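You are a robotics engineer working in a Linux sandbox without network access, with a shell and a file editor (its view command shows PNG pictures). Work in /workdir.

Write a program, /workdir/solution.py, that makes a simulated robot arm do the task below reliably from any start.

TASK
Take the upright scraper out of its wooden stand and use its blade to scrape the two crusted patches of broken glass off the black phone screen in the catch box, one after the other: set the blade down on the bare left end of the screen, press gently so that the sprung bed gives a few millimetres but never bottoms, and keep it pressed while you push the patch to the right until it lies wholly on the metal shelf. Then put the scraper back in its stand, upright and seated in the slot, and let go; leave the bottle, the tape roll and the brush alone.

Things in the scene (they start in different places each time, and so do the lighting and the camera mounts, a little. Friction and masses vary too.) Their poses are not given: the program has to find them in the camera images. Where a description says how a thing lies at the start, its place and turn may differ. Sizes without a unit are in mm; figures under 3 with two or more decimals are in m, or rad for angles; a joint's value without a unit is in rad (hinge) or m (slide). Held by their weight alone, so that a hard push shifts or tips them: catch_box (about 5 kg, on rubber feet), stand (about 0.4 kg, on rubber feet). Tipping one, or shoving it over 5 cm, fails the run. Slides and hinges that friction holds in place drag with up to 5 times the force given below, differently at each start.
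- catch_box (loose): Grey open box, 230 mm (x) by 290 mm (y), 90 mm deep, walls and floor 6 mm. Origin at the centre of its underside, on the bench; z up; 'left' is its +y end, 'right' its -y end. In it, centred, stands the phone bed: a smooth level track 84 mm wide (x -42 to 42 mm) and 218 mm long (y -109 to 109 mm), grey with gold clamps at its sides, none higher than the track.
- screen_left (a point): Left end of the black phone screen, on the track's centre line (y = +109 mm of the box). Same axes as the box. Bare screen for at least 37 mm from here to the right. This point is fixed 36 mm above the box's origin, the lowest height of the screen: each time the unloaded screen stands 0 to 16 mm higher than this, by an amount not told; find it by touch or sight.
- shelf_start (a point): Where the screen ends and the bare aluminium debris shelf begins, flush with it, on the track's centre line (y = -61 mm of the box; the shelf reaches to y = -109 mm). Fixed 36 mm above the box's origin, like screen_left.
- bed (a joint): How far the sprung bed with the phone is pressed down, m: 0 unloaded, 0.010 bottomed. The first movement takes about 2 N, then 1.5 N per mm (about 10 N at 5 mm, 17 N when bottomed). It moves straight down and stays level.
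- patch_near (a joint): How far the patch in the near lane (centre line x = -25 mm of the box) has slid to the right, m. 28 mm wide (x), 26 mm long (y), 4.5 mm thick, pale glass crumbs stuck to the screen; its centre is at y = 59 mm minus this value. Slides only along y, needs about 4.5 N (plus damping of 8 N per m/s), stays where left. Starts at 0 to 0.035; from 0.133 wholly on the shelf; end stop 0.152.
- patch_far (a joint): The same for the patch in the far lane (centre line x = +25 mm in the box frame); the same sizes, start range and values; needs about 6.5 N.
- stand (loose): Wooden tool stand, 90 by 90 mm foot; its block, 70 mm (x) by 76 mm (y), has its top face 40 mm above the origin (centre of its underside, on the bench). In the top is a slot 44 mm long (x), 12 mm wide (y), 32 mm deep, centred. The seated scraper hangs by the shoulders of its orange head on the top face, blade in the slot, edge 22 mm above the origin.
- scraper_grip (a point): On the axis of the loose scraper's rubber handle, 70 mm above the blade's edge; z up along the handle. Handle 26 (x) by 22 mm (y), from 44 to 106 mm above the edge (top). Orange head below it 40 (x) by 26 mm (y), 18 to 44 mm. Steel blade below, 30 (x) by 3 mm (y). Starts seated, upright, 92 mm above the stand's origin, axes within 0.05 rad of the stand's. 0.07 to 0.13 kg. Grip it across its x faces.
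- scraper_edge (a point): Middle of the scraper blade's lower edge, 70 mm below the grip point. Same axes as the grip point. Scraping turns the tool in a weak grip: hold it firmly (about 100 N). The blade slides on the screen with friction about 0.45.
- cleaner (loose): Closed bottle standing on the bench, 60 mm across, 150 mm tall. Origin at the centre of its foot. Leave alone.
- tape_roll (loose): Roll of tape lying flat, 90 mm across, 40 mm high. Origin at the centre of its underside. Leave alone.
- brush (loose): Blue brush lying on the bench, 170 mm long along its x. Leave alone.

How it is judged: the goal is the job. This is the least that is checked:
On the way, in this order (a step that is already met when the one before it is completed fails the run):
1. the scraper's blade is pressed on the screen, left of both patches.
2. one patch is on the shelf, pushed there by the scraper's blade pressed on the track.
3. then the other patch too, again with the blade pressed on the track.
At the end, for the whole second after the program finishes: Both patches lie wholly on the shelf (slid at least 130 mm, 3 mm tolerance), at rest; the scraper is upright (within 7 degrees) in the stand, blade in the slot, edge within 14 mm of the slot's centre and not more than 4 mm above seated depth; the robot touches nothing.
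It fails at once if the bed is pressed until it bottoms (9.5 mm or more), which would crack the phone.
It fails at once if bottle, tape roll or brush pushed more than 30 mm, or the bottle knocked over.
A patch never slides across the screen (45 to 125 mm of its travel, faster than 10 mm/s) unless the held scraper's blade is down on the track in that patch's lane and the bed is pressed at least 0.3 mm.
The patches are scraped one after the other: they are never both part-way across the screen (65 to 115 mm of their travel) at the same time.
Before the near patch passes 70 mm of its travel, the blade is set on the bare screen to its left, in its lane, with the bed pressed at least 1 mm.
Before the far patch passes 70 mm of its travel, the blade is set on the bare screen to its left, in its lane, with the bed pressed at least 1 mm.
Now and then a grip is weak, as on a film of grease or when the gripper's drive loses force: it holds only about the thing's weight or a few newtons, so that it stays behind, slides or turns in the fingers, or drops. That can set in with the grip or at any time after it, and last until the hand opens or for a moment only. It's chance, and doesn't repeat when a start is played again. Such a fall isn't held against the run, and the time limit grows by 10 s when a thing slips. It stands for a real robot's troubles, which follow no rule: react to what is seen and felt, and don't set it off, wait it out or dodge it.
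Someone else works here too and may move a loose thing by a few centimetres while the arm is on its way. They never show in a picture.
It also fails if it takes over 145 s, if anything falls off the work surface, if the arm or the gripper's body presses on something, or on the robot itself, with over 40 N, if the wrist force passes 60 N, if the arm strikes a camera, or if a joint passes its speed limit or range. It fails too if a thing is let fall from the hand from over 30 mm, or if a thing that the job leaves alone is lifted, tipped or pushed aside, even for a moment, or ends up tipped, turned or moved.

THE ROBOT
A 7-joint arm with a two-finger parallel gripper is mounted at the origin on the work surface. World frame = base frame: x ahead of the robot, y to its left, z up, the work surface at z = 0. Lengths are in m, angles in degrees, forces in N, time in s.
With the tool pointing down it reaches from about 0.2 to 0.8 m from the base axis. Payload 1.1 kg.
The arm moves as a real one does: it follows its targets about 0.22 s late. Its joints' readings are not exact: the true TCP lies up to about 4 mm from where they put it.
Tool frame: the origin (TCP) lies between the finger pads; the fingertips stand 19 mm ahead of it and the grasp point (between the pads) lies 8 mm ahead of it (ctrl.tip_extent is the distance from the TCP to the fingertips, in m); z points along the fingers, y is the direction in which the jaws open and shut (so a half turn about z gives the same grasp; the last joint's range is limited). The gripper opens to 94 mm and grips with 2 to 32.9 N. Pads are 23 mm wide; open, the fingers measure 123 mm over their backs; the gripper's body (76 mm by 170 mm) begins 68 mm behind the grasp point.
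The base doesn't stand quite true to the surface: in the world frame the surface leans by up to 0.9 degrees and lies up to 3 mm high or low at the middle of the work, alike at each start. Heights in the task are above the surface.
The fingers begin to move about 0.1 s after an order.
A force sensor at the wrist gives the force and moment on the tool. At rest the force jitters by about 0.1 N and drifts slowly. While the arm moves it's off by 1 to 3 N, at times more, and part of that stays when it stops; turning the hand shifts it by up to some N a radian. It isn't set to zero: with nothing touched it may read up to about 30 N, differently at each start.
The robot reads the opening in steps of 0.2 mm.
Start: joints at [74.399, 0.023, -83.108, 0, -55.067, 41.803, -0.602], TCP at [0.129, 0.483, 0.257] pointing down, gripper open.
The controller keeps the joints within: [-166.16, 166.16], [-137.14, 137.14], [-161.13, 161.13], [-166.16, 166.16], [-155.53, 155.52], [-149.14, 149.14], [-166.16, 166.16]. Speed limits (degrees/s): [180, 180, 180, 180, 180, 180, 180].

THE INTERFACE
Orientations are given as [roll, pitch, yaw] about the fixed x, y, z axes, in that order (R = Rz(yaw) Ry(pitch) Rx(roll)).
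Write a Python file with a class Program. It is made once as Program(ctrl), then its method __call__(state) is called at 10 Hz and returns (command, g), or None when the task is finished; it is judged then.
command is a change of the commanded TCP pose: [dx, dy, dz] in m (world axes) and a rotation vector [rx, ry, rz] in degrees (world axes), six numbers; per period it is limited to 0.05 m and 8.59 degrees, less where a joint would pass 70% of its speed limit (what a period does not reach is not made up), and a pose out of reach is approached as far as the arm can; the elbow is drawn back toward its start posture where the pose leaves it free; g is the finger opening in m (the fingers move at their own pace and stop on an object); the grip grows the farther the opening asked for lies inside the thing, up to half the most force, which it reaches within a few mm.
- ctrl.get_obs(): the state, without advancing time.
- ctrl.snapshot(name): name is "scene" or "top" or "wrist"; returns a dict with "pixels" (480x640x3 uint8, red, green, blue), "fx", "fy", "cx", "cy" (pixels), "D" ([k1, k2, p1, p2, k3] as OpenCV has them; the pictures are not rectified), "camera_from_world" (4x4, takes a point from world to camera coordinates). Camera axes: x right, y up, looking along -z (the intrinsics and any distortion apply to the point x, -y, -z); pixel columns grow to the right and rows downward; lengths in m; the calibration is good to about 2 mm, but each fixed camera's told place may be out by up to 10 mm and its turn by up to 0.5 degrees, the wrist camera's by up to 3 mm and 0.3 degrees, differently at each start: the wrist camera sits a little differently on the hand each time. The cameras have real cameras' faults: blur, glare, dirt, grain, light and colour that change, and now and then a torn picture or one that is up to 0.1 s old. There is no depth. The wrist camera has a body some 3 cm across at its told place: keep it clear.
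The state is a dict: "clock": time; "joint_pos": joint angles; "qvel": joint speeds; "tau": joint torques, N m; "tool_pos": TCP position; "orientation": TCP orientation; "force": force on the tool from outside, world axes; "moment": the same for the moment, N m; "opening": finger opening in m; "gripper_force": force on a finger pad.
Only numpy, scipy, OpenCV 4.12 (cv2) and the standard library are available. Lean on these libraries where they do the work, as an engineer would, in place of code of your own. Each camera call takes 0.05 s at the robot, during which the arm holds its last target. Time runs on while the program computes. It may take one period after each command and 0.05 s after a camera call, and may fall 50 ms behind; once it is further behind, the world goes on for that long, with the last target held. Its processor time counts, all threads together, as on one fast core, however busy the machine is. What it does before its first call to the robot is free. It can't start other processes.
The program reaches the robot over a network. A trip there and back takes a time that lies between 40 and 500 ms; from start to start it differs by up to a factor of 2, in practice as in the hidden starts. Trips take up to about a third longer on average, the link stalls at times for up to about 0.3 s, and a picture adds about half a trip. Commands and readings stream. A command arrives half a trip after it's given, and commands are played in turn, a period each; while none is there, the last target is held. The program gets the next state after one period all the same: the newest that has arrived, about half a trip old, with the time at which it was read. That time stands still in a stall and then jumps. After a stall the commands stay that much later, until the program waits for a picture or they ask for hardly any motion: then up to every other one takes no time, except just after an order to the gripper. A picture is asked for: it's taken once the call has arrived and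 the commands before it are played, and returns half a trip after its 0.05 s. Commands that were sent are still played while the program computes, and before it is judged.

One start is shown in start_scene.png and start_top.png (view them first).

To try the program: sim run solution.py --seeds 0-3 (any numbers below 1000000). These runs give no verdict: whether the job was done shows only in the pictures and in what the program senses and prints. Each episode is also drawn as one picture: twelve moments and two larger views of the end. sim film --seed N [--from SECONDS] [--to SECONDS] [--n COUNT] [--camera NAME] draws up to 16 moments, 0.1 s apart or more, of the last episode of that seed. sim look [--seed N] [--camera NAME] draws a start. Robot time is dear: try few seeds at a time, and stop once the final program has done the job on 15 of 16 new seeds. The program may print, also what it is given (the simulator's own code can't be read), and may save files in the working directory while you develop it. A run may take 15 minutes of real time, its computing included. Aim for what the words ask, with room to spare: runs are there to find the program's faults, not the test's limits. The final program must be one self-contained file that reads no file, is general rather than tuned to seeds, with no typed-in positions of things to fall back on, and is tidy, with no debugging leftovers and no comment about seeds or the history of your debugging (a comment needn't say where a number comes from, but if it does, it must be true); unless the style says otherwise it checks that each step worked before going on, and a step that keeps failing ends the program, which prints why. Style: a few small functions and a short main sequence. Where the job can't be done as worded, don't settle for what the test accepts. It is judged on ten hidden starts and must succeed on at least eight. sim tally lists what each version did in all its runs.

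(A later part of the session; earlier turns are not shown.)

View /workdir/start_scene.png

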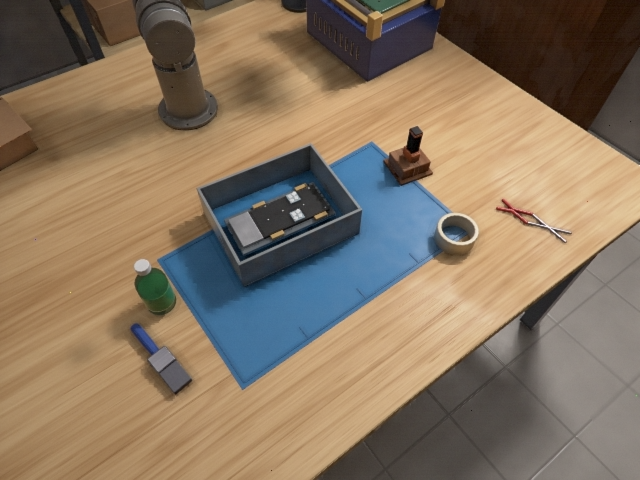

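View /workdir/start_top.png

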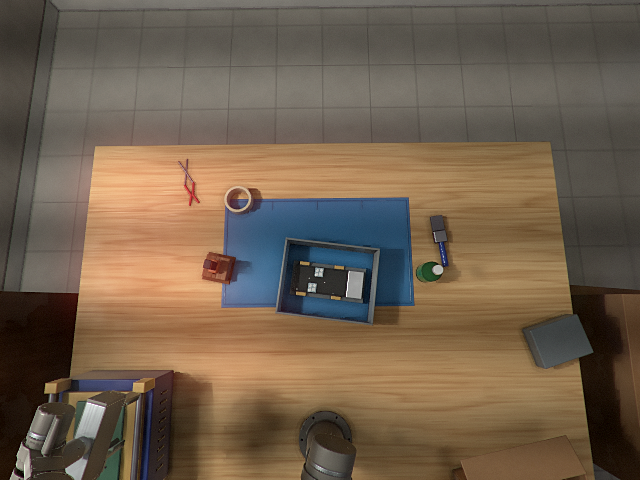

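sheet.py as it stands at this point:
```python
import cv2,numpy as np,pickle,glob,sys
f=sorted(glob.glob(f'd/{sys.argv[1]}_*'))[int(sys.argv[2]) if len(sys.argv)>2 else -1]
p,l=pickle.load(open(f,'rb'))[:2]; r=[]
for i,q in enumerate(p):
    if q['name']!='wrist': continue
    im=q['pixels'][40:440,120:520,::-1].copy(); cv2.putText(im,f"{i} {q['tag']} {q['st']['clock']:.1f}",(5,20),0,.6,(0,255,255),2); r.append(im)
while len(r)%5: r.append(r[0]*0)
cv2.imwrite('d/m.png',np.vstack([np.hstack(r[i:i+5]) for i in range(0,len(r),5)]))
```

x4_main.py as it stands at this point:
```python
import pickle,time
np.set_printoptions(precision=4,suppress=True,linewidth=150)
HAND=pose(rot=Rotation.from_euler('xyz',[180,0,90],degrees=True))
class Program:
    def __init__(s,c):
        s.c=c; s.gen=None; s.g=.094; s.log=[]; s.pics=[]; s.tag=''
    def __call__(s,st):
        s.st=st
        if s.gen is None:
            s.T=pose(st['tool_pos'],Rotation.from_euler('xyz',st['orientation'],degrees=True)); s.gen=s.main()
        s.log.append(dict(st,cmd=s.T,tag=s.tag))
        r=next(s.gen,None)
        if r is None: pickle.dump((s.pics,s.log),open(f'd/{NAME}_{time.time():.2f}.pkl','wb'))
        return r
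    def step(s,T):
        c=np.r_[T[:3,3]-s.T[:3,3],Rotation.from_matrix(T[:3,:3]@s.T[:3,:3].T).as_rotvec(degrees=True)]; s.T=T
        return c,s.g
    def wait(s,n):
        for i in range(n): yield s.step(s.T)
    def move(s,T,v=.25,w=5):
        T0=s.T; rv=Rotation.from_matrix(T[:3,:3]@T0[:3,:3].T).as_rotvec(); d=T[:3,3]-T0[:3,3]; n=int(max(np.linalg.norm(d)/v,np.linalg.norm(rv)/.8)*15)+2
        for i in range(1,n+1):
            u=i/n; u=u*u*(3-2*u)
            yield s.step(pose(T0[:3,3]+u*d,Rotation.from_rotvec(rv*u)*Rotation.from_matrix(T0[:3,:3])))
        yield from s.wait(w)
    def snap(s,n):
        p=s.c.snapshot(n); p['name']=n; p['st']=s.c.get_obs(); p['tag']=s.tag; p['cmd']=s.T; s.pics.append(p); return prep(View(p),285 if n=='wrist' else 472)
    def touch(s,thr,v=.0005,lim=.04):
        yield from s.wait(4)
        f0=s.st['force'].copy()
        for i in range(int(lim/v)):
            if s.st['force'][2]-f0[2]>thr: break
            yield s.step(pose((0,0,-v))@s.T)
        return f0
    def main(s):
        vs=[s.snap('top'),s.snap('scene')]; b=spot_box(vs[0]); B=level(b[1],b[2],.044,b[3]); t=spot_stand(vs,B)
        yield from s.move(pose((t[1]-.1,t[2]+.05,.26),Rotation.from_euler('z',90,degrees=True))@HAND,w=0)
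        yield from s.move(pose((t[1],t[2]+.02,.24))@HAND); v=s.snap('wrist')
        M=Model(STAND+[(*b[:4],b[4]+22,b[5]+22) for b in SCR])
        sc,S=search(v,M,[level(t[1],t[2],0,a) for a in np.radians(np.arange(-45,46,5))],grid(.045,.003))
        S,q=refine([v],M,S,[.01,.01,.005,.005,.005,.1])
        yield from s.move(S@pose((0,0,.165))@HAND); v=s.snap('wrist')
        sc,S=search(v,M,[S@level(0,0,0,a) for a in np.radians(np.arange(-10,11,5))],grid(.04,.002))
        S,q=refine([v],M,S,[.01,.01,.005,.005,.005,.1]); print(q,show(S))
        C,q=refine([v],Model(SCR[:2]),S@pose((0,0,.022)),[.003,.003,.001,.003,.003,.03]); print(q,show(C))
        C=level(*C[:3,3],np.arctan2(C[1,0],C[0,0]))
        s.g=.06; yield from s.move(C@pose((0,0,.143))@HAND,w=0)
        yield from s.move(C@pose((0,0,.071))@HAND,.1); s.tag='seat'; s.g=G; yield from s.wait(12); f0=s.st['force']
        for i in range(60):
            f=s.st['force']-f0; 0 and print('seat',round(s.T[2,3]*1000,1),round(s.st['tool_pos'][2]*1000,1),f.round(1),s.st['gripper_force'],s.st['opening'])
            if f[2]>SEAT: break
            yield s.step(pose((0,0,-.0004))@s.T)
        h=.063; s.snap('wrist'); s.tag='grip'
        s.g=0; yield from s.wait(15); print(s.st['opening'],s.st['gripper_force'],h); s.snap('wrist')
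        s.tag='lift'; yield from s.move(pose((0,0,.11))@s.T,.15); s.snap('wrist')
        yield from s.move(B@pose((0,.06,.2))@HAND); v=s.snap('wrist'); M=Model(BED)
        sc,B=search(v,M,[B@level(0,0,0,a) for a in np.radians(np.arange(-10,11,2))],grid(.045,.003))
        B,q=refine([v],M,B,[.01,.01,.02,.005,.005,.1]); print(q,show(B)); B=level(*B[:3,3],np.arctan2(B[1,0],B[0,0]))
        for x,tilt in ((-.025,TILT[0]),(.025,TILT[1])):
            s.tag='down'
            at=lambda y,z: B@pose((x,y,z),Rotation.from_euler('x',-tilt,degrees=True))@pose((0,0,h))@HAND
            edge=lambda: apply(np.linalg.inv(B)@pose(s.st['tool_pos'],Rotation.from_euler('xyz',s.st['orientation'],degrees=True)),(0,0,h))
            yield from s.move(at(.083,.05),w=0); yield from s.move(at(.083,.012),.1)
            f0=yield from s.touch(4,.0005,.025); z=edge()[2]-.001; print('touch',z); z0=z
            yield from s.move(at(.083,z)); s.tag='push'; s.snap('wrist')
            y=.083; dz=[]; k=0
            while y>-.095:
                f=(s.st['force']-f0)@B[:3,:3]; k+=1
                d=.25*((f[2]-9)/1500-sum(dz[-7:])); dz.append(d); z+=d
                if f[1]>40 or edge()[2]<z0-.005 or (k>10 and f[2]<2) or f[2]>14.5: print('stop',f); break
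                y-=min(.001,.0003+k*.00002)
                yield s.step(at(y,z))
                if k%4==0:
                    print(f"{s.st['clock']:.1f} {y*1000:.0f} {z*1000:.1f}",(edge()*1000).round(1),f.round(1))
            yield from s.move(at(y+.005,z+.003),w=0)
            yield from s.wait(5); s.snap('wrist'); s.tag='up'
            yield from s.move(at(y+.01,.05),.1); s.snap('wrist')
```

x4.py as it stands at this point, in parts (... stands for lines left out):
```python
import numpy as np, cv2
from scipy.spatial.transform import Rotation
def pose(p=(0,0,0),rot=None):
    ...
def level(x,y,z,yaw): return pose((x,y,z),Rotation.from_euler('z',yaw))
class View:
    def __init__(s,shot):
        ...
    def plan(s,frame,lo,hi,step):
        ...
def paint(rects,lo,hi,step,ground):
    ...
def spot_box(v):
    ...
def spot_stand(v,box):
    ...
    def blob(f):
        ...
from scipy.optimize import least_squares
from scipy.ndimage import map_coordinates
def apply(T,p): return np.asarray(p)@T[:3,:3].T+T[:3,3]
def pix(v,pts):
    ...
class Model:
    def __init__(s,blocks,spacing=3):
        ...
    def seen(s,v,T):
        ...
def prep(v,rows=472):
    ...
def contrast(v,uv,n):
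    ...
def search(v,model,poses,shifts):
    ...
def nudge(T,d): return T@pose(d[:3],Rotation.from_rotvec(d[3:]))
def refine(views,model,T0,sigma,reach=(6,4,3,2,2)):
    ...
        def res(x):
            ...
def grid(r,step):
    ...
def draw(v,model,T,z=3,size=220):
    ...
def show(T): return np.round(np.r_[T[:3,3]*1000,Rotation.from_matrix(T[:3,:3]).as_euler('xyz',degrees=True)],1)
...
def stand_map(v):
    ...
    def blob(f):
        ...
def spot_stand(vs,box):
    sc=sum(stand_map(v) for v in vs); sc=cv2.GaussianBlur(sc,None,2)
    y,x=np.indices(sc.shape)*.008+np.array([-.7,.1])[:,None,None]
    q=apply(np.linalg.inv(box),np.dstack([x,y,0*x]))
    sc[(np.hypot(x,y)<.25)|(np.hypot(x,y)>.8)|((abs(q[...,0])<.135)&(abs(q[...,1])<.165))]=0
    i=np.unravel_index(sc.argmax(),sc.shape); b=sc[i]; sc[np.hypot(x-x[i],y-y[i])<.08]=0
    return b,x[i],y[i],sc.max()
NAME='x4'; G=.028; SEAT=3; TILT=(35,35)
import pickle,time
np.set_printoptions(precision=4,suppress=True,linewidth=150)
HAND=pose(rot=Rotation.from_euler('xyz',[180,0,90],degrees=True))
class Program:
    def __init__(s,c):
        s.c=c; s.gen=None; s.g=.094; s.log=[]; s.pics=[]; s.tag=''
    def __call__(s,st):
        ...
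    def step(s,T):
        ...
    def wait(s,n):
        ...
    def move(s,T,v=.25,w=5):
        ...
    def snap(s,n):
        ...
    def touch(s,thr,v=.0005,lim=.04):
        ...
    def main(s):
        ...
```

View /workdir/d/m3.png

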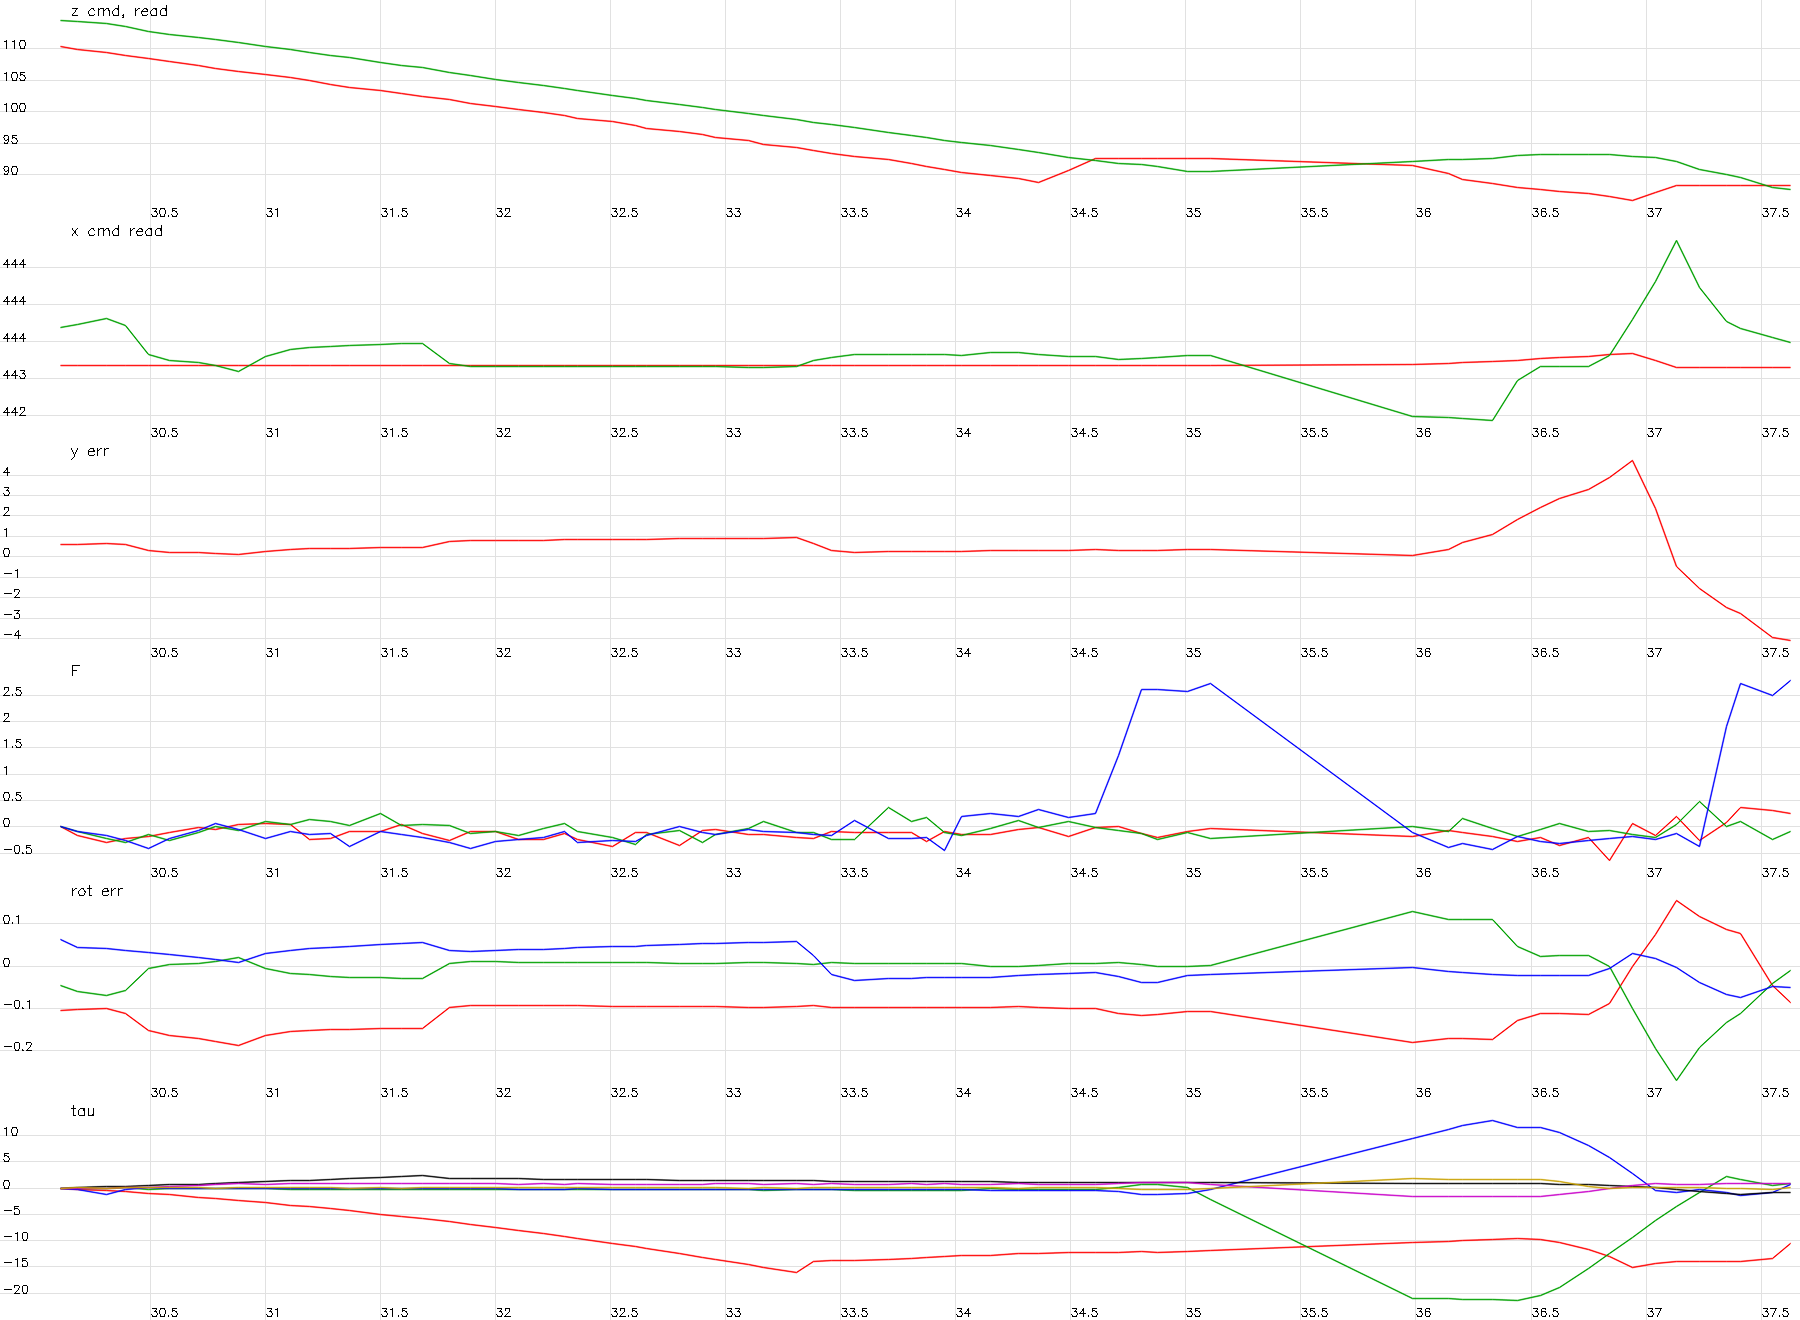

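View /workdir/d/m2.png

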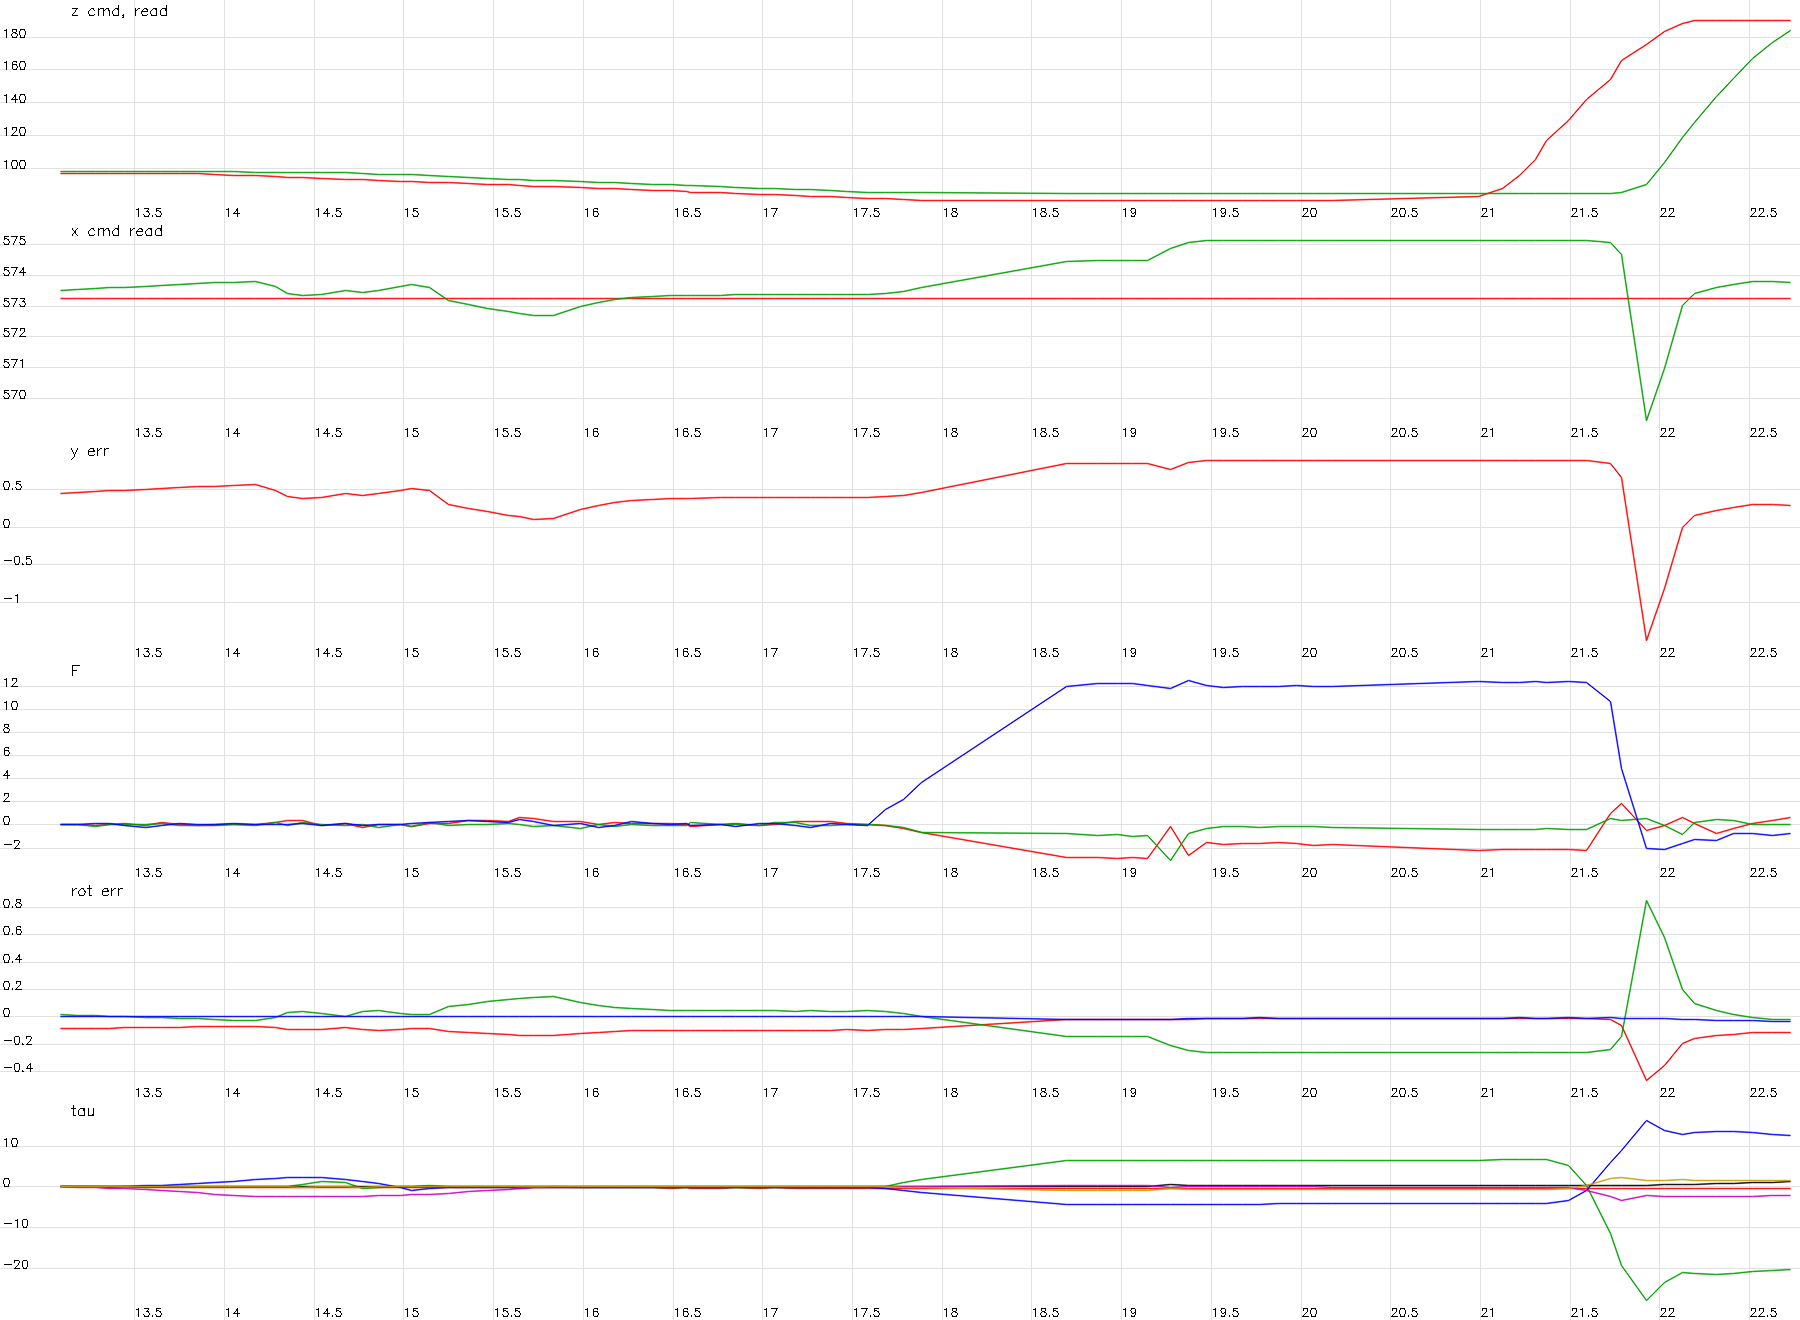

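```bash
cd /workdir; python3 -c "
import pickle,glob,numpy as np
np.set_printoptions(precision=3,suppress=True)
p,l=pickle.load(open(sorted(glob.glob('d/x4_*'))[-1],'rb'))
for s in l:
    t=s['clock']
    if 17.4<t<24 or 34.3<t<38.5 or 47.5<t<52: print(round(t,1),s['tag'],round(s['gripper_force'],2),s['opening'],s['tool_pos'][2].round(4),s['force'],s['moment'])
import cv2
cv2.imwrite('d/m.png',np.hstack([cv2.resize(p[i]['pixels'][230:350,240:400,::-1],None,fx=3,fy=3,interpolation=cv2.INTER_CUBIC) for i in (5,7,8,12)]))
"
```

View /workdir/d/m.png

```text
17.5 seat 0.0 0.027939000000000002 0.0858 [ 0.546 -1.578  0.076] [ 0.    -0.011 -0.011]
17.6 seat 0.0 0.027939000000000002 0.0854 [ 0.478 -1.535  0.041] [-0.001 -0.012 -0.007]
17.7 seat 0.53 0.027939000000000002 0.085 [ 0.43  -1.632  1.38 ] [-0.019  0.008 -0.012]
17.8 seat 1.02 0.027939000000000002 0.085 [ 0.107 -1.809  2.252] [-0.074  0.038 -0.014]
17.9 seat 1.81 0.027939000000000002 0.0849 [-0.181 -2.291  3.75 ] [-0.166  0.081 -0.026]
18.7 grip 5.88 0.027939000000000002 0.0847 [-2.347 -2.385 12.045] [-0.21   0.428 -0.027]
18.9 grip 5.94 0.027939000000000002 0.0847 [-2.373 -2.528 12.273] [-0.215  0.442 -0.022]
19.0 grip 5.95 0.027939000000000002 0.0847 [-2.483 -2.465 12.248] [-0.211  0.439 -0.029]
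19.1 grip 5.95 0.027939000000000002 0.0847 [-2.331 -2.596 12.301] [-0.209  0.44  -0.019]
19.1 grip 5.95 0.027939000000000002 0.0847 [-2.424 -2.537 12.134] [-0.218  0.441 -0.026]
19.3 grip 6.23 0.026532 0.0847 [ 0.347 -4.64  11.867] [-0.585 -0.077 -0.039]
19.4 grip 26.19 0.025929 0.0847 [-2.189 -2.391 12.571] [-0.163  0.435 -0.012]
19.5 grip 22.07 0.025929 0.0848 [-1.102 -1.888 12.102] [-0.065  0.207  0.012]
19.6 grip 22.04 0.025929 0.0848 [-1.263 -1.785 11.954] [-0.062  0.225  0.007]
19.7 grip 22.04 0.025929 0.0848 [-1.159 -1.767 12.033] [-0.065  0.225  0.004]
19.8 grip 22.04 0.025929 0.0848 [-1.164 -1.821 12.021] [-0.062  0.218 -0.004]
19.9 grip 22.04 0.025929 0.0848 [-1.074 -1.763 11.98 ] [-0.065  0.217  0.004]
20.0 grip 22.04 0.025929 0.0848 [-1.177 -1.777 12.089] [-0.066  0.219 -0.004]
20.1 grip 22.04 0.025929 0.0848 [-1.292 -1.777 11.974] [-0.064  0.223  0.003]
20.2 grip 22.04 0.025929 0.0848 [-1.212 -1.81  11.982] [-0.066  0.226  0.006]
21.0 lift 22.07 0.025929 0.0848 [-1.773 -1.984 12.44 ] [-0.101  0.331  0.001]
21.1 lift 22.07 0.025929 0.0847 [-1.68  -1.981 12.389] [-0.099  0.327 -0.002]
21.2 lift 22.07 0.025929 0.0847 [-1.643 -2.019 12.388] [-0.107  0.33   0.002]
21.3 lift 22.07 0.025929 0.0848 [-1.66  -1.985 12.479] [-0.093  0.324 -0.004]
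21.4 lift 22.07 0.025929 0.0848 [-1.678 -1.89  12.377] [-0.09   0.331 -0.004]
21.5 lift 22.07 0.025929 0.0847 [-1.678 -2.    12.451] [-0.098  0.331  0.   ]
21.6 lift 22.07 0.025929 0.0848 [-1.782 -1.974 12.343] [-0.095  0.34   0.002]
21.7 lift 21.35 0.025929 0.0848 [ 1.427 -1.046 10.707] [ 0.062 -0.296  0.006]
21.8 lift 19.28 0.025929 0.0849 [ 2.306 -1.223  4.894] [ 0.004 -0.414 -0.006]
21.9 lift 16.45 0.025929 0.0899 [-0.013 -1.066 -1.975] [ 0.009  0.016 -0.016]
22.0 lift 16.45 0.025929 0.1035 [ 0.424 -1.649 -2.08 ] [ 0.003 -0.025 -0.01 ]
22.1 lift 16.45 0.025929 0.1188 [ 1.089 -2.461 -1.527] [ 0.005 -0.028 -0.013]
22.2 lift 16.45 0.025929 0.1278 [ 0.605 -1.385 -1.245] [ 0.    -0.021 -0.011]
22.3 lift 16.45 0.025929 0.1437 [-0.322 -1.121 -1.298] [ 0.005 -0.018 -0.014]
22.4 lift 16.45 0.025929 0.1548 [ 0.128 -1.202 -0.666] [-0.004 -0.01  -0.007]
22.5 lift 16.45 0.025929 0.1669 [ 0.599 -1.604 -0.67 ] [ 0.003 -0.009 -0.016]
22.6 lift 16.45 0.025929 0.1769 [ 0.828 -1.582 -0.845] [-0.002 -0.016 -0.008]
22.7 lift 16.45 0.025929 0.1838 [ 1.074 -1.571 -0.672] [-0.003 -0.014 -0.015]
23.6 lift 16.45 0.025929 0.1912 [ 0.803 -1.609 -1.27 ] [ 0.002 -0.016 -0.013]
23.7 lift 16.45 0.025929 0.1913 [ 0.721 -1.515 -1.268] [ 0.    -0.025 -0.009]
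23.7 lift 16.45 0.025929 0.1913 [ 0.724 -1.456 -1.259] [ 0.004 -0.012 -0.01 ]
23.8 lift 16.45 0.025929 0.1913 [ 0.812 -1.377 -1.186] [ 0.002 -0.012 -0.009]
24.0 lift 16.45 0.025929 0.1913 [ 0.743 -1.547 -1.19 ] [ 0.002 -0.021 -0.013]
34.4 down 16.45 0.025929 0.0935 [ 1.12  -1.575  0.204] [ 0.389 -0.01   0.001]
34.5 down 16.45 0.025929 0.0928 [ 0.944 -1.469  0.043] [ 0.398 -0.001 -0.002]
34.6 down 16.45 0.025929 0.0922 [ 1.116 -1.578  0.126] [ 0.394 -0.012  0.003]
34.7 down 16.46 0.025929 0.0918 [ 1.15  -1.642  1.232] [ 0.246 -0.032  0.007]
34.8 down 16.47 0.025929 0.0916 [ 1.006 -1.685  2.476] [ 0.122 -0.015 -0.003]
34.9 down 16.52 0.025929 0.0913 [ 0.941 -1.808  2.472] [ 0.108 -0.01  -0.014]
35.0 down 16.73 0.025929 0.0906 [ 1.052 -1.671  2.438] [ 0.09  -0.03   0.003]
35.1 down 16.74 0.025929 0.0905 [ 1.097 -1.788  2.592] [ 0.099 -0.025  0.001]
36.0 push 16.63 0.025929 0.0921 [ 0.944 -1.557 -0.226] [ 0.435 -0.002  0.001]
36.1 push 16.63 0.025929 0.0924 [ 1.056 -1.649 -0.51 ] [ 0.438 -0.     0.005]
36.2 push 16.63 0.025929 0.0925 [ 1.036 -1.412 -0.448] [0.442 0.004 0.004]
36.3 push 16.63 0.025929 0.0925 [ 0.959 -1.605 -0.556] [ 0.44   0.002 -0.   ]
36.4 push 16.63 0.025929 0.0931 [ 0.851 -1.759 -0.317] [ 0.437 -0.009  0.004]
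36.5 push 16.63 0.025929 0.0932 [ 0.935 -1.613 -0.398] [ 0.434 -0.001  0.007]
36.6 push 16.63 0.025929 0.0932 [ 0.788 -1.513 -0.438] [ 0.432 -0.     0.   ]
36.8 push 16.63 0.025929 0.0932 [ 0.929 -1.657 -0.38 ] [ 0.438  0.    -0.   ]
36.8 push 16.63 0.025929 0.0932 [ 0.506 -1.632 -0.353] [ 0.434  0.003 -0.006]
36.9 push 16.63 0.025929 0.0929 [ 1.199 -1.722 -0.312] [0.432 0.007 0.002]
37.0 push 16.63 0.025929 0.0927 [ 0.962 -1.766 -0.355] [ 0.427  0.004 -0.004]
37.1 push 16.63 0.025929 0.0921 [ 1.336 -1.522 -0.256] [ 0.439 -0.008  0.006]
37.2 push 16.64 0.025929 0.0909 [ 0.869 -1.083 -0.504] [0.409 0.    0.001]
37.4 push 16.63 0.025929 0.09 [ 1.223 -1.555  1.782] [ 0.231 -0.029  0.006]
37.4 push 16.75 0.025929 0.0896 [ 1.505 -1.468  2.6  ] [ 0.141 -0.049  0.016]
37.5 push 16.95 0.025929 0.0881 [ 1.443 -1.811  2.369] [ 0.122 -0.044  0.01 ]
37.6 push 16.94 0.025929 0.0877 [ 1.384 -1.66   2.657] [ 0.092 -0.062  0.019]
38.5 up 16.45 0.025929 0.0891 [ 0.923 -2.687  0.189] [ 0.246  0.014 -0.011]
47.5 down 16.45 0.025929 0.0947 [ 1.105 -1.479 -0.414] [ 0.44  -0.004  0.005]
47.6 down 16.45 0.025929 0.0942 [ 1.11  -1.757 -0.192] [0.437 0.002 0.   ]
47.8 down 16.45 0.025929 0.0936 [ 1.107 -1.689 -0.106] [ 0.438 -0.003  0.003]
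47.8 down 16.45 0.025929 0.0933 [ 1.127 -1.737 -0.093] [ 0.44  -0.002 -0.   ]
47.9 down 16.45 0.025929 0.0929 [ 1.019 -1.534 -0.079] [ 0.443 -0.005  0.001]
48.0 down 16.45 0.025929 0.0921 [ 0.875 -1.603 -0.303] [ 0.442 -0.006  0.005]
48.1 down 16.45 0.025929 0.0917 [ 0.87  -1.418 -0.247] [ 0.439 -0.001  0.006]
48.2 down 16.45 0.025929 0.0912 [ 1.043 -1.697 -0.201] [0.44  0.    0.005]
48.3 down 16.45 0.025929 0.0907 [ 1.    -1.368 -0.202] [ 0.437  0.001 -0.001]
48.5 down 16.45 0.025929 0.0902 [ 1.082 -1.285 -0.332] [ 0.448 -0.007  0.008]
48.5 down 16.45 0.025929 0.0901 [ 1.112 -1.5   -0.235] [ 0.446  0.003 -0.004]
49.3 push 16.45 0.025929 0.0913 [ 1.013 -1.605  0.043] [ 0.441 -0.005  0.005]
49.5 push 16.45 0.025929 0.0922 [ 1.065 -1.524 -0.153] [ 0.437 -0.005 -0.002]
49.6 push 16.45 0.025929 0.0923 [ 1.152 -1.609 -0.202] [ 0.436 -0.001 -0.001]
49.7 push 16.45 0.025929 0.0924 [ 1.207 -1.521 -0.16 ] [ 0.435 -0.01   0.006]
49.8 push 16.45 0.025929 0.0927 [ 1.277 -1.707 -0.324] [ 0.446 -0.007  0.002]
49.9 push 16.45 0.025929 0.093 [ 1.048 -1.812 -0.161] [ 0.436 -0.002  0.007]
50.0 push 16.45 0.025929 0.093 [ 1.141 -1.612 -0.365] [ 0.432 -0.002  0.005]
50.1 push 16.45 0.025929 0.093 [ 1.072 -1.74  -0.248] [ 0.438  0.004 -0.002]
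50.2 push 16.45 0.025929 0.0929 [ 0.989 -1.642 -0.122] [ 0.444 -0.004  0.002]
50.3 push 16.45 0.025929 0.0927 [ 1.065 -1.565 -0.322] [ 0.432 -0.003  0.002]
50.4 push 16.45 0.025929 0.0926 [ 0.892 -1.863 -0.136] [ 0.433  0.016 -0.004]
50.5 push 16.45 0.025929 0.0922 [ 1.096 -1.569 -0.356] [ 0.445 -0.01   0.015]
50.6 push 16.45 0.025929 0.0912 [ 0.773 -0.985 -0.182] [ 0.473  0.021 -0.011]
50.7 push 16.45 0.025929 0.0899 [ 0.83  -1.728 -0.14 ] [ 0.437 -0.001  0.004]
50.8 push 16.45 0.025929 0.0889 [ 1.131 -1.308  0.374] [ 0.392 -0.011 -0.   ]
50.9 push 16.45 0.025929 0.0883 [ 0.809 -1.645  0.971] [ 0.262 -0.011 -0.004]
51.0 push 16.45 0.025929 0.0878 [ 1.265 -1.636  2.414] [ 0.139 -0.045  0.015]
51.8 up 16.45 0.025929 0.0888 [ 1.086 -2.604  0.401] [ 0.221  0.005 -0.011]
51.9 up 16.45 0.025929 0.0888 [ 1.513 -3.181  0.824] [ 0.124 -0.072  0.028]
```

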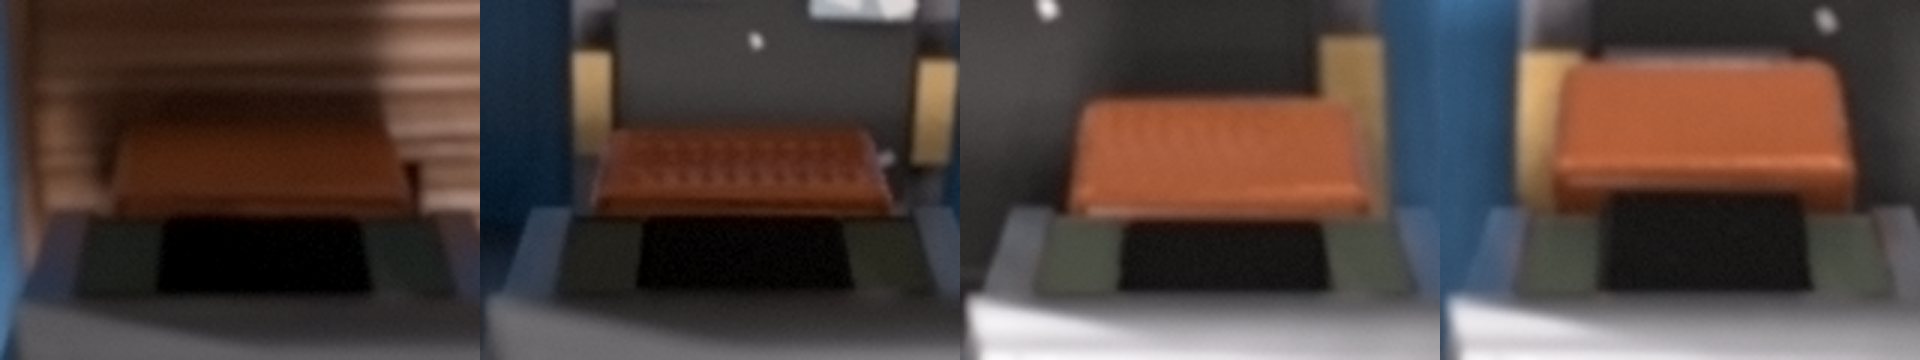

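```bash
cd /workdir; python3 - <<'E'
s=open('x4_main.py').read()
s=s.replace("at(.083,.012),.1)","at(.083,.002),.1)").replace("z=edge()[2]-.001; print('touch',z); z0=z","z=apply(np.linalg.inv(B)@s.T,(0,0,h))[2]; print('touch',z,edge()); z0=edge()[2]").replace("yield from s.move(at(.083,z)); s.tag='push'; s.snap('wrist')","yield from s.wait(6); s.tag='push'; s.snap('wrist')").replace("s.touch(4,.0005,.025)","s.touch(2,.0004,.02)").replace("edge()[2]<z0-.005","edge()[2]<z0-.008")
open('x4_main.py','w').write(s)
E
(cat vis0.py; tail -n +2 vis1.py; echo "NAME='x4'; G=.028; SEAT=3; TILT=(35,35)"; cat x4_main.py) > x4.py; sim run x4.py --seeds 3; python3 sheet.py x4
```

View /workdir/d/m.png

```text
seed 3: ran (88.39 s, 0.47 s of it while the program computed)
  peaks (forces smoothed over 0.04 s; joint_speed as a share of its limit): {'wrist_N': 24.3, 'joint_speed': 0.24}; upsets: ['catch_box was moved 25 mm at 12.2 s']
  printed:
    0.6985577649953337 [571.8 236.5   3.9   0.1  -0.3 -20.1]
    0.6462764099830541 [573.1 236.3  25.9   0.2  -0.3 -21.3]
    0.025929 26.708574652207062 0.063
    0.804947000114261 [472.8 -14.7  50.3   0.1   0.    2.2]
    touch -0.012399999999999939 [-0.0248  0.0832 -0.0082]
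    35.0 82 -13.6 [-24.8  83.3 -11.2] [-0.5  1.   6.5]
    35.4 80 -13.9 [-24.8  83.3 -11.7] [-0.8  0.9  6.5]
    35.7 78 -14.0 [-24.8  83.3 -12.5] [-0.   1.6  8.2]
    36.1 75 -13.8 [-25.1  81.2 -13.6] [0.2 2.  9.5]
    36.6 73 -13.2 [-25.6  79.4 -14.7] [ 0.3  2.3 11.2]
    37.0 70 -12.2 [-26.2  76.7 -15.6] [-0.3  2.6 12.6]
    37.4 66 -11.4 [-26.1  74.2 -15.3] [-0.1  2.6 12.5]
    37.8 63 -10.8 [-25.8  71.5 -14.7] [-0.2  2.3 11.8]
    38.2 59 -10.4 [-25.6  68.3 -14.2] [-0.2  2.4 10.8]
    38.6 55 -10.1 [-25.4  65.  -13.9] [-0.4  2.4 10.5]
    39.0 51 -9.8 [-25.2  61.3 -13.6] [-0.5  2.  10.2]
    39.4 47 -9.6 [-25.1  57.2 -13.4] [-0.1  2.2  9.7]
    39.8 43 -9.5 [-24.9  53.3 -13.2] [-0.1  2.2  9.7]
    40.1 39 -9.3 [-24.7  51.5 -13.4] [-2.5  7.6  9.8]
    40.6 35 -8.9 [-23.9  49.8 -13.5] [-3.4 14.2 10.3]
    41.0 31 -8.5 [-23.9  46.7 -13.6] [-2.4 14.8 10.8]
    41.3 27 -8.1 [-24.   44.1 -13.6] [-1.2 14.4 10.7]
    41.8 23 -7.8 [-24.   40.6 -13.5] [-0.6 14.6 10.3]
    42.2 19 -7.5 [-24.   36.2 -13.2] [-0.8 14.  10.2]
    42.6 15 -7.4 [-23.9  32.1 -12.9] [-0.8 14.2  9.8]
    43.0 11 -7.3 [-23.9  28.3 -12.8] [-0.7 14.3  9.3]
    43.4 7 -7.1 [-23.9  24.1 -12.6] [-0.4 14.2  9.8]
    43.7 3 -7.1 [-23.9  20.7 -12.6] [-0.3 13.7  9.2]
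    44.1 -1 -7.1 [-23.9  16.4 -12.4] [-0.5 14.1  9. ]
    44.5 -5 -7.1 [-23.9  12.3 -12.4] [-0.2 14.2  9.1]
    45.0 -9 -7.1 [-23.8   8.2 -12.4] [-0.3 14.   9.1]
    45.4 -13 -7.0 [-23.8   4.1 -12.4] [-0.2 14.   9.2]
    45.8 -17 -6.9 [-23.8  -0.1 -12.4] [-0.5 14.   9.4]
    46.2 -21 -6.9 [-23.8  -4.  -12.4] [-0.6 14.4  9.1]
    46.6 -25 -6.9 [-23.7  -7.9 -12.3] [-0.2 13.9  9.1]
    47.0 -29 -6.9 [-23.7 -12.2 -12.3] [-0.3 14.1  9.3]
    47.4 -33 -6.9 [-23.7 -16.  -12.3] [-0.4 14.1  9.1]
    47.8 -37 -6.9 [-23.7 -20.  -12.3] [-0.3 14.1  9.1]
    48.2 -41 -6.9 [-23.7 -24.1 -12.3] [-0.4 14.1  9. ]
    48.5 -45 -6.8 [-23.6 -27.7 -12.3] [ 0.  14.4  9.2]
    49.0 -49 -6.8 [-23.6 -32.1 -12.2] [-0.4 14.4  9.2]
    49.3 -53 -6.7 [-23.6 -35.6 -12.2] [-0.1 14.2  9.5]
    49.8 -57 -6.7 [-23.6 -40.3 -12.2] [-0.3 14.2  9.1]
    50.1 -61 -6.7 [-23.5 -43.9 -12.1] [-0.5 14.1  9.2]
    50.6 -65 -6.6 [-23.5 -48.1 -12.1] [-0.4 14.1  9.4]
    50.9 -69 -6.7 [-23.5 -51.8 -12.1] [-0.4 14.1  8.8]
    51.4 -73 -6.6 [-23.5 -56.4 -12.1] [-0.4 14.2  9. ]
    51.8 -77 -6.6 [-23.5 -60.5 -12.1] [-0.5 14.2  8.9]
    52.1 -81 -6.6 [-23.4 -63.7 -12.1] [-0.4 14.2  8.9]
    52.6 -85 -6.5 [-23.4 -68.4 -12.1] [-0.7 14.4  9. ]
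    53.0 -89 -6.5 [-23.4 -72.4 -12.1] [-0.2 14.   9.1]
    53.3 -93 -6.5 [-23.4 -75.9 -12.1] [-0.1 14.3  9. ]
    touch -0.007999999999999952 [ 0.0246  0.0831 -0.0039]
    64.6 82 -9.1 [24.7 83.2 -7. ] [-0.8  0.6  6.7]
    65.0 80 -9.4 [24.7 83.2 -7. ] [-1.3  0.4  6.6]
    65.5 78 -9.7 [24.7 83.2 -8.2] [-0.9  1.3  8.1]
    65.8 75 -9.4 [24.7 81.6 -9.2] [0.2 1.8 9.4]
    66.3 73 -9.0 [ 24.8  79.  -10.1] [-0.4  2.5 10.7]
    66.7 70 -8.2 [ 24.8  76.4 -10.9] [ 0.   2.5 11.9]
    67.1 66 -7.3 [ 24.7  73.7 -11. ] [-0.1  2.6 12.2]
    67.5 63 -6.9 [ 24.9  71.  -10.5] [-0.5  2.5 11.6]
    67.9 59 -6.4 [ 25.1  67.7 -10. ] [-0.3  2.5 10.5]
    68.3 55 -6.1 [25.2 65.3 -9.8] [-0.4  2.6 10.6]
    68.7 51 -5.9 [25.3 61.5 -9.5] [-0.6  2.5 10. ]
    69.1 47 -5.7 [25.4 57.6 -9.3] [-0.4  2.1  9.9]
    69.5 43 -5.5 [25.5 53.7 -9.1] [-0.1  2.1  9.7]
    69.8 39 -5.5 [25.5 50.  -9. ] [-0.1  1.8  9.6]
    70.3 35 -5.4 [25.6 45.7 -8.9] [0.  1.8 9. ]
    70.7 31 -5.4 [25.7 42.6 -8.9] [-0.5  2.4  9.3]
    71.1 27 -5.1 [26.  41.5 -9.1] [-3.5 12.6  9.8]
    71.4 23 -4.8 [26.3 38.9 -9.2] [-2.8 13.9 10.2]
    71.8 19 -4.5 [26.2 36.1 -9.2] [-2.1 14.2 10.2]
    72.3 15 -4.2 [26.2 32.1 -9.4] [-1.7 14.1 10.2]
    72.6 11 -3.7 [26.2 29.6 -9.4] [-1.3 14.1 10.6]
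    73.1 7 -3.4 [26.2 24.6 -9.1] [-1.2 14.  10.3]
    73.5 3 -3.3 [26.2 21.  -8.8] [-1.  13.8  9.7]
    73.9 -1 -3.2 [26.2 16.6 -8.5] [-1.1 14.1  9.5]
    74.3 -5 -3.2 [26.3 12.8 -8.5] [-0.6 14.2  9.2]
    74.7 -9 -3.1 [26.3  8.7 -8.4] [-1.2 13.8  9. ]
    75.1 -13 -3.0 [26.3  4.6 -8.4] [-1.1 13.7  9.2]
    75.4 -17 -3.0 [26.3  1.3 -8.3] [-0.9 14.2  9.2]
    75.9 -21 -2.9 [26.3 -3.1 -8.3] [-1.2 14.   9.1]
    76.2 -25 -2.9 [26.3 -7.1 -8.3] [-0.8 13.9  9.2]
    76.7 -29 -2.8 [ 26.4 -11.2  -8.2] [-1.  14.2  9.3]
    77.1 -33 -2.8 [ 26.4 -15.2  -8.2] [-0.8 13.9  9.1]
    77.5 -37 -2.8 [ 26.4 -19.5  -8.2] [-1.1 14.   9. ]
    77.9 -41 -2.8 [ 26.4 -23.3  -8.1] [-0.9 14.1  9.2]
    78.3 -45 -2.7 [ 26.4 -27.5  -8.2] [-1.2 14.1  9.2]
    78.7 -49 -2.7 [ 26.4 -31.3  -8.1] [-1.1 13.9  9. ]
    79.0 -53 -2.6 [ 26.5 -34.7  -8.1] [-1.  13.8  9.1]
    79.4 -57 -2.6 [ 26.5 -39.   -8.1] [-1.1 13.9  9.2]
    79.9 -61 -2.5 [ 26.5 -43.5  -8. ] [-0.7 14.1  9. ]
    80.3 -65 -2.5 [ 26.5 -47.5  -8. ] [-0.9 14.   9.2]
    80.7 -69 -2.5 [ 26.5 -51.6  -8. ] [-1.1 14.1  9.2]
    81.1 -73 -2.5 [ 26.5 -55.6  -8. ] [-0.9 14.3  9.3]
    81.5 -77 -2.5 [ 26.6 -59.5  -8. ] [-1.2 14.   9. ]
    81.9 -81 -2.6 [ 26.6 -63.6  -8. ] [-0.8 14.   8.8]
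    82.3 -85 -2.5 [ 26.6 -67.7  -7.9] [-0.9 13.6  9.3]
    82.7 -89 -2.4 [ 26.6 -71.6  -8. ] [-1.1 13.8  8.9]
    83.1 -93 -2.4 [ 26.6 -75.6  -8. ] [-1.  14.1  9.1]
seed 3 drawn, picture: /workdir/pics/film_15_3.png
1 run
```

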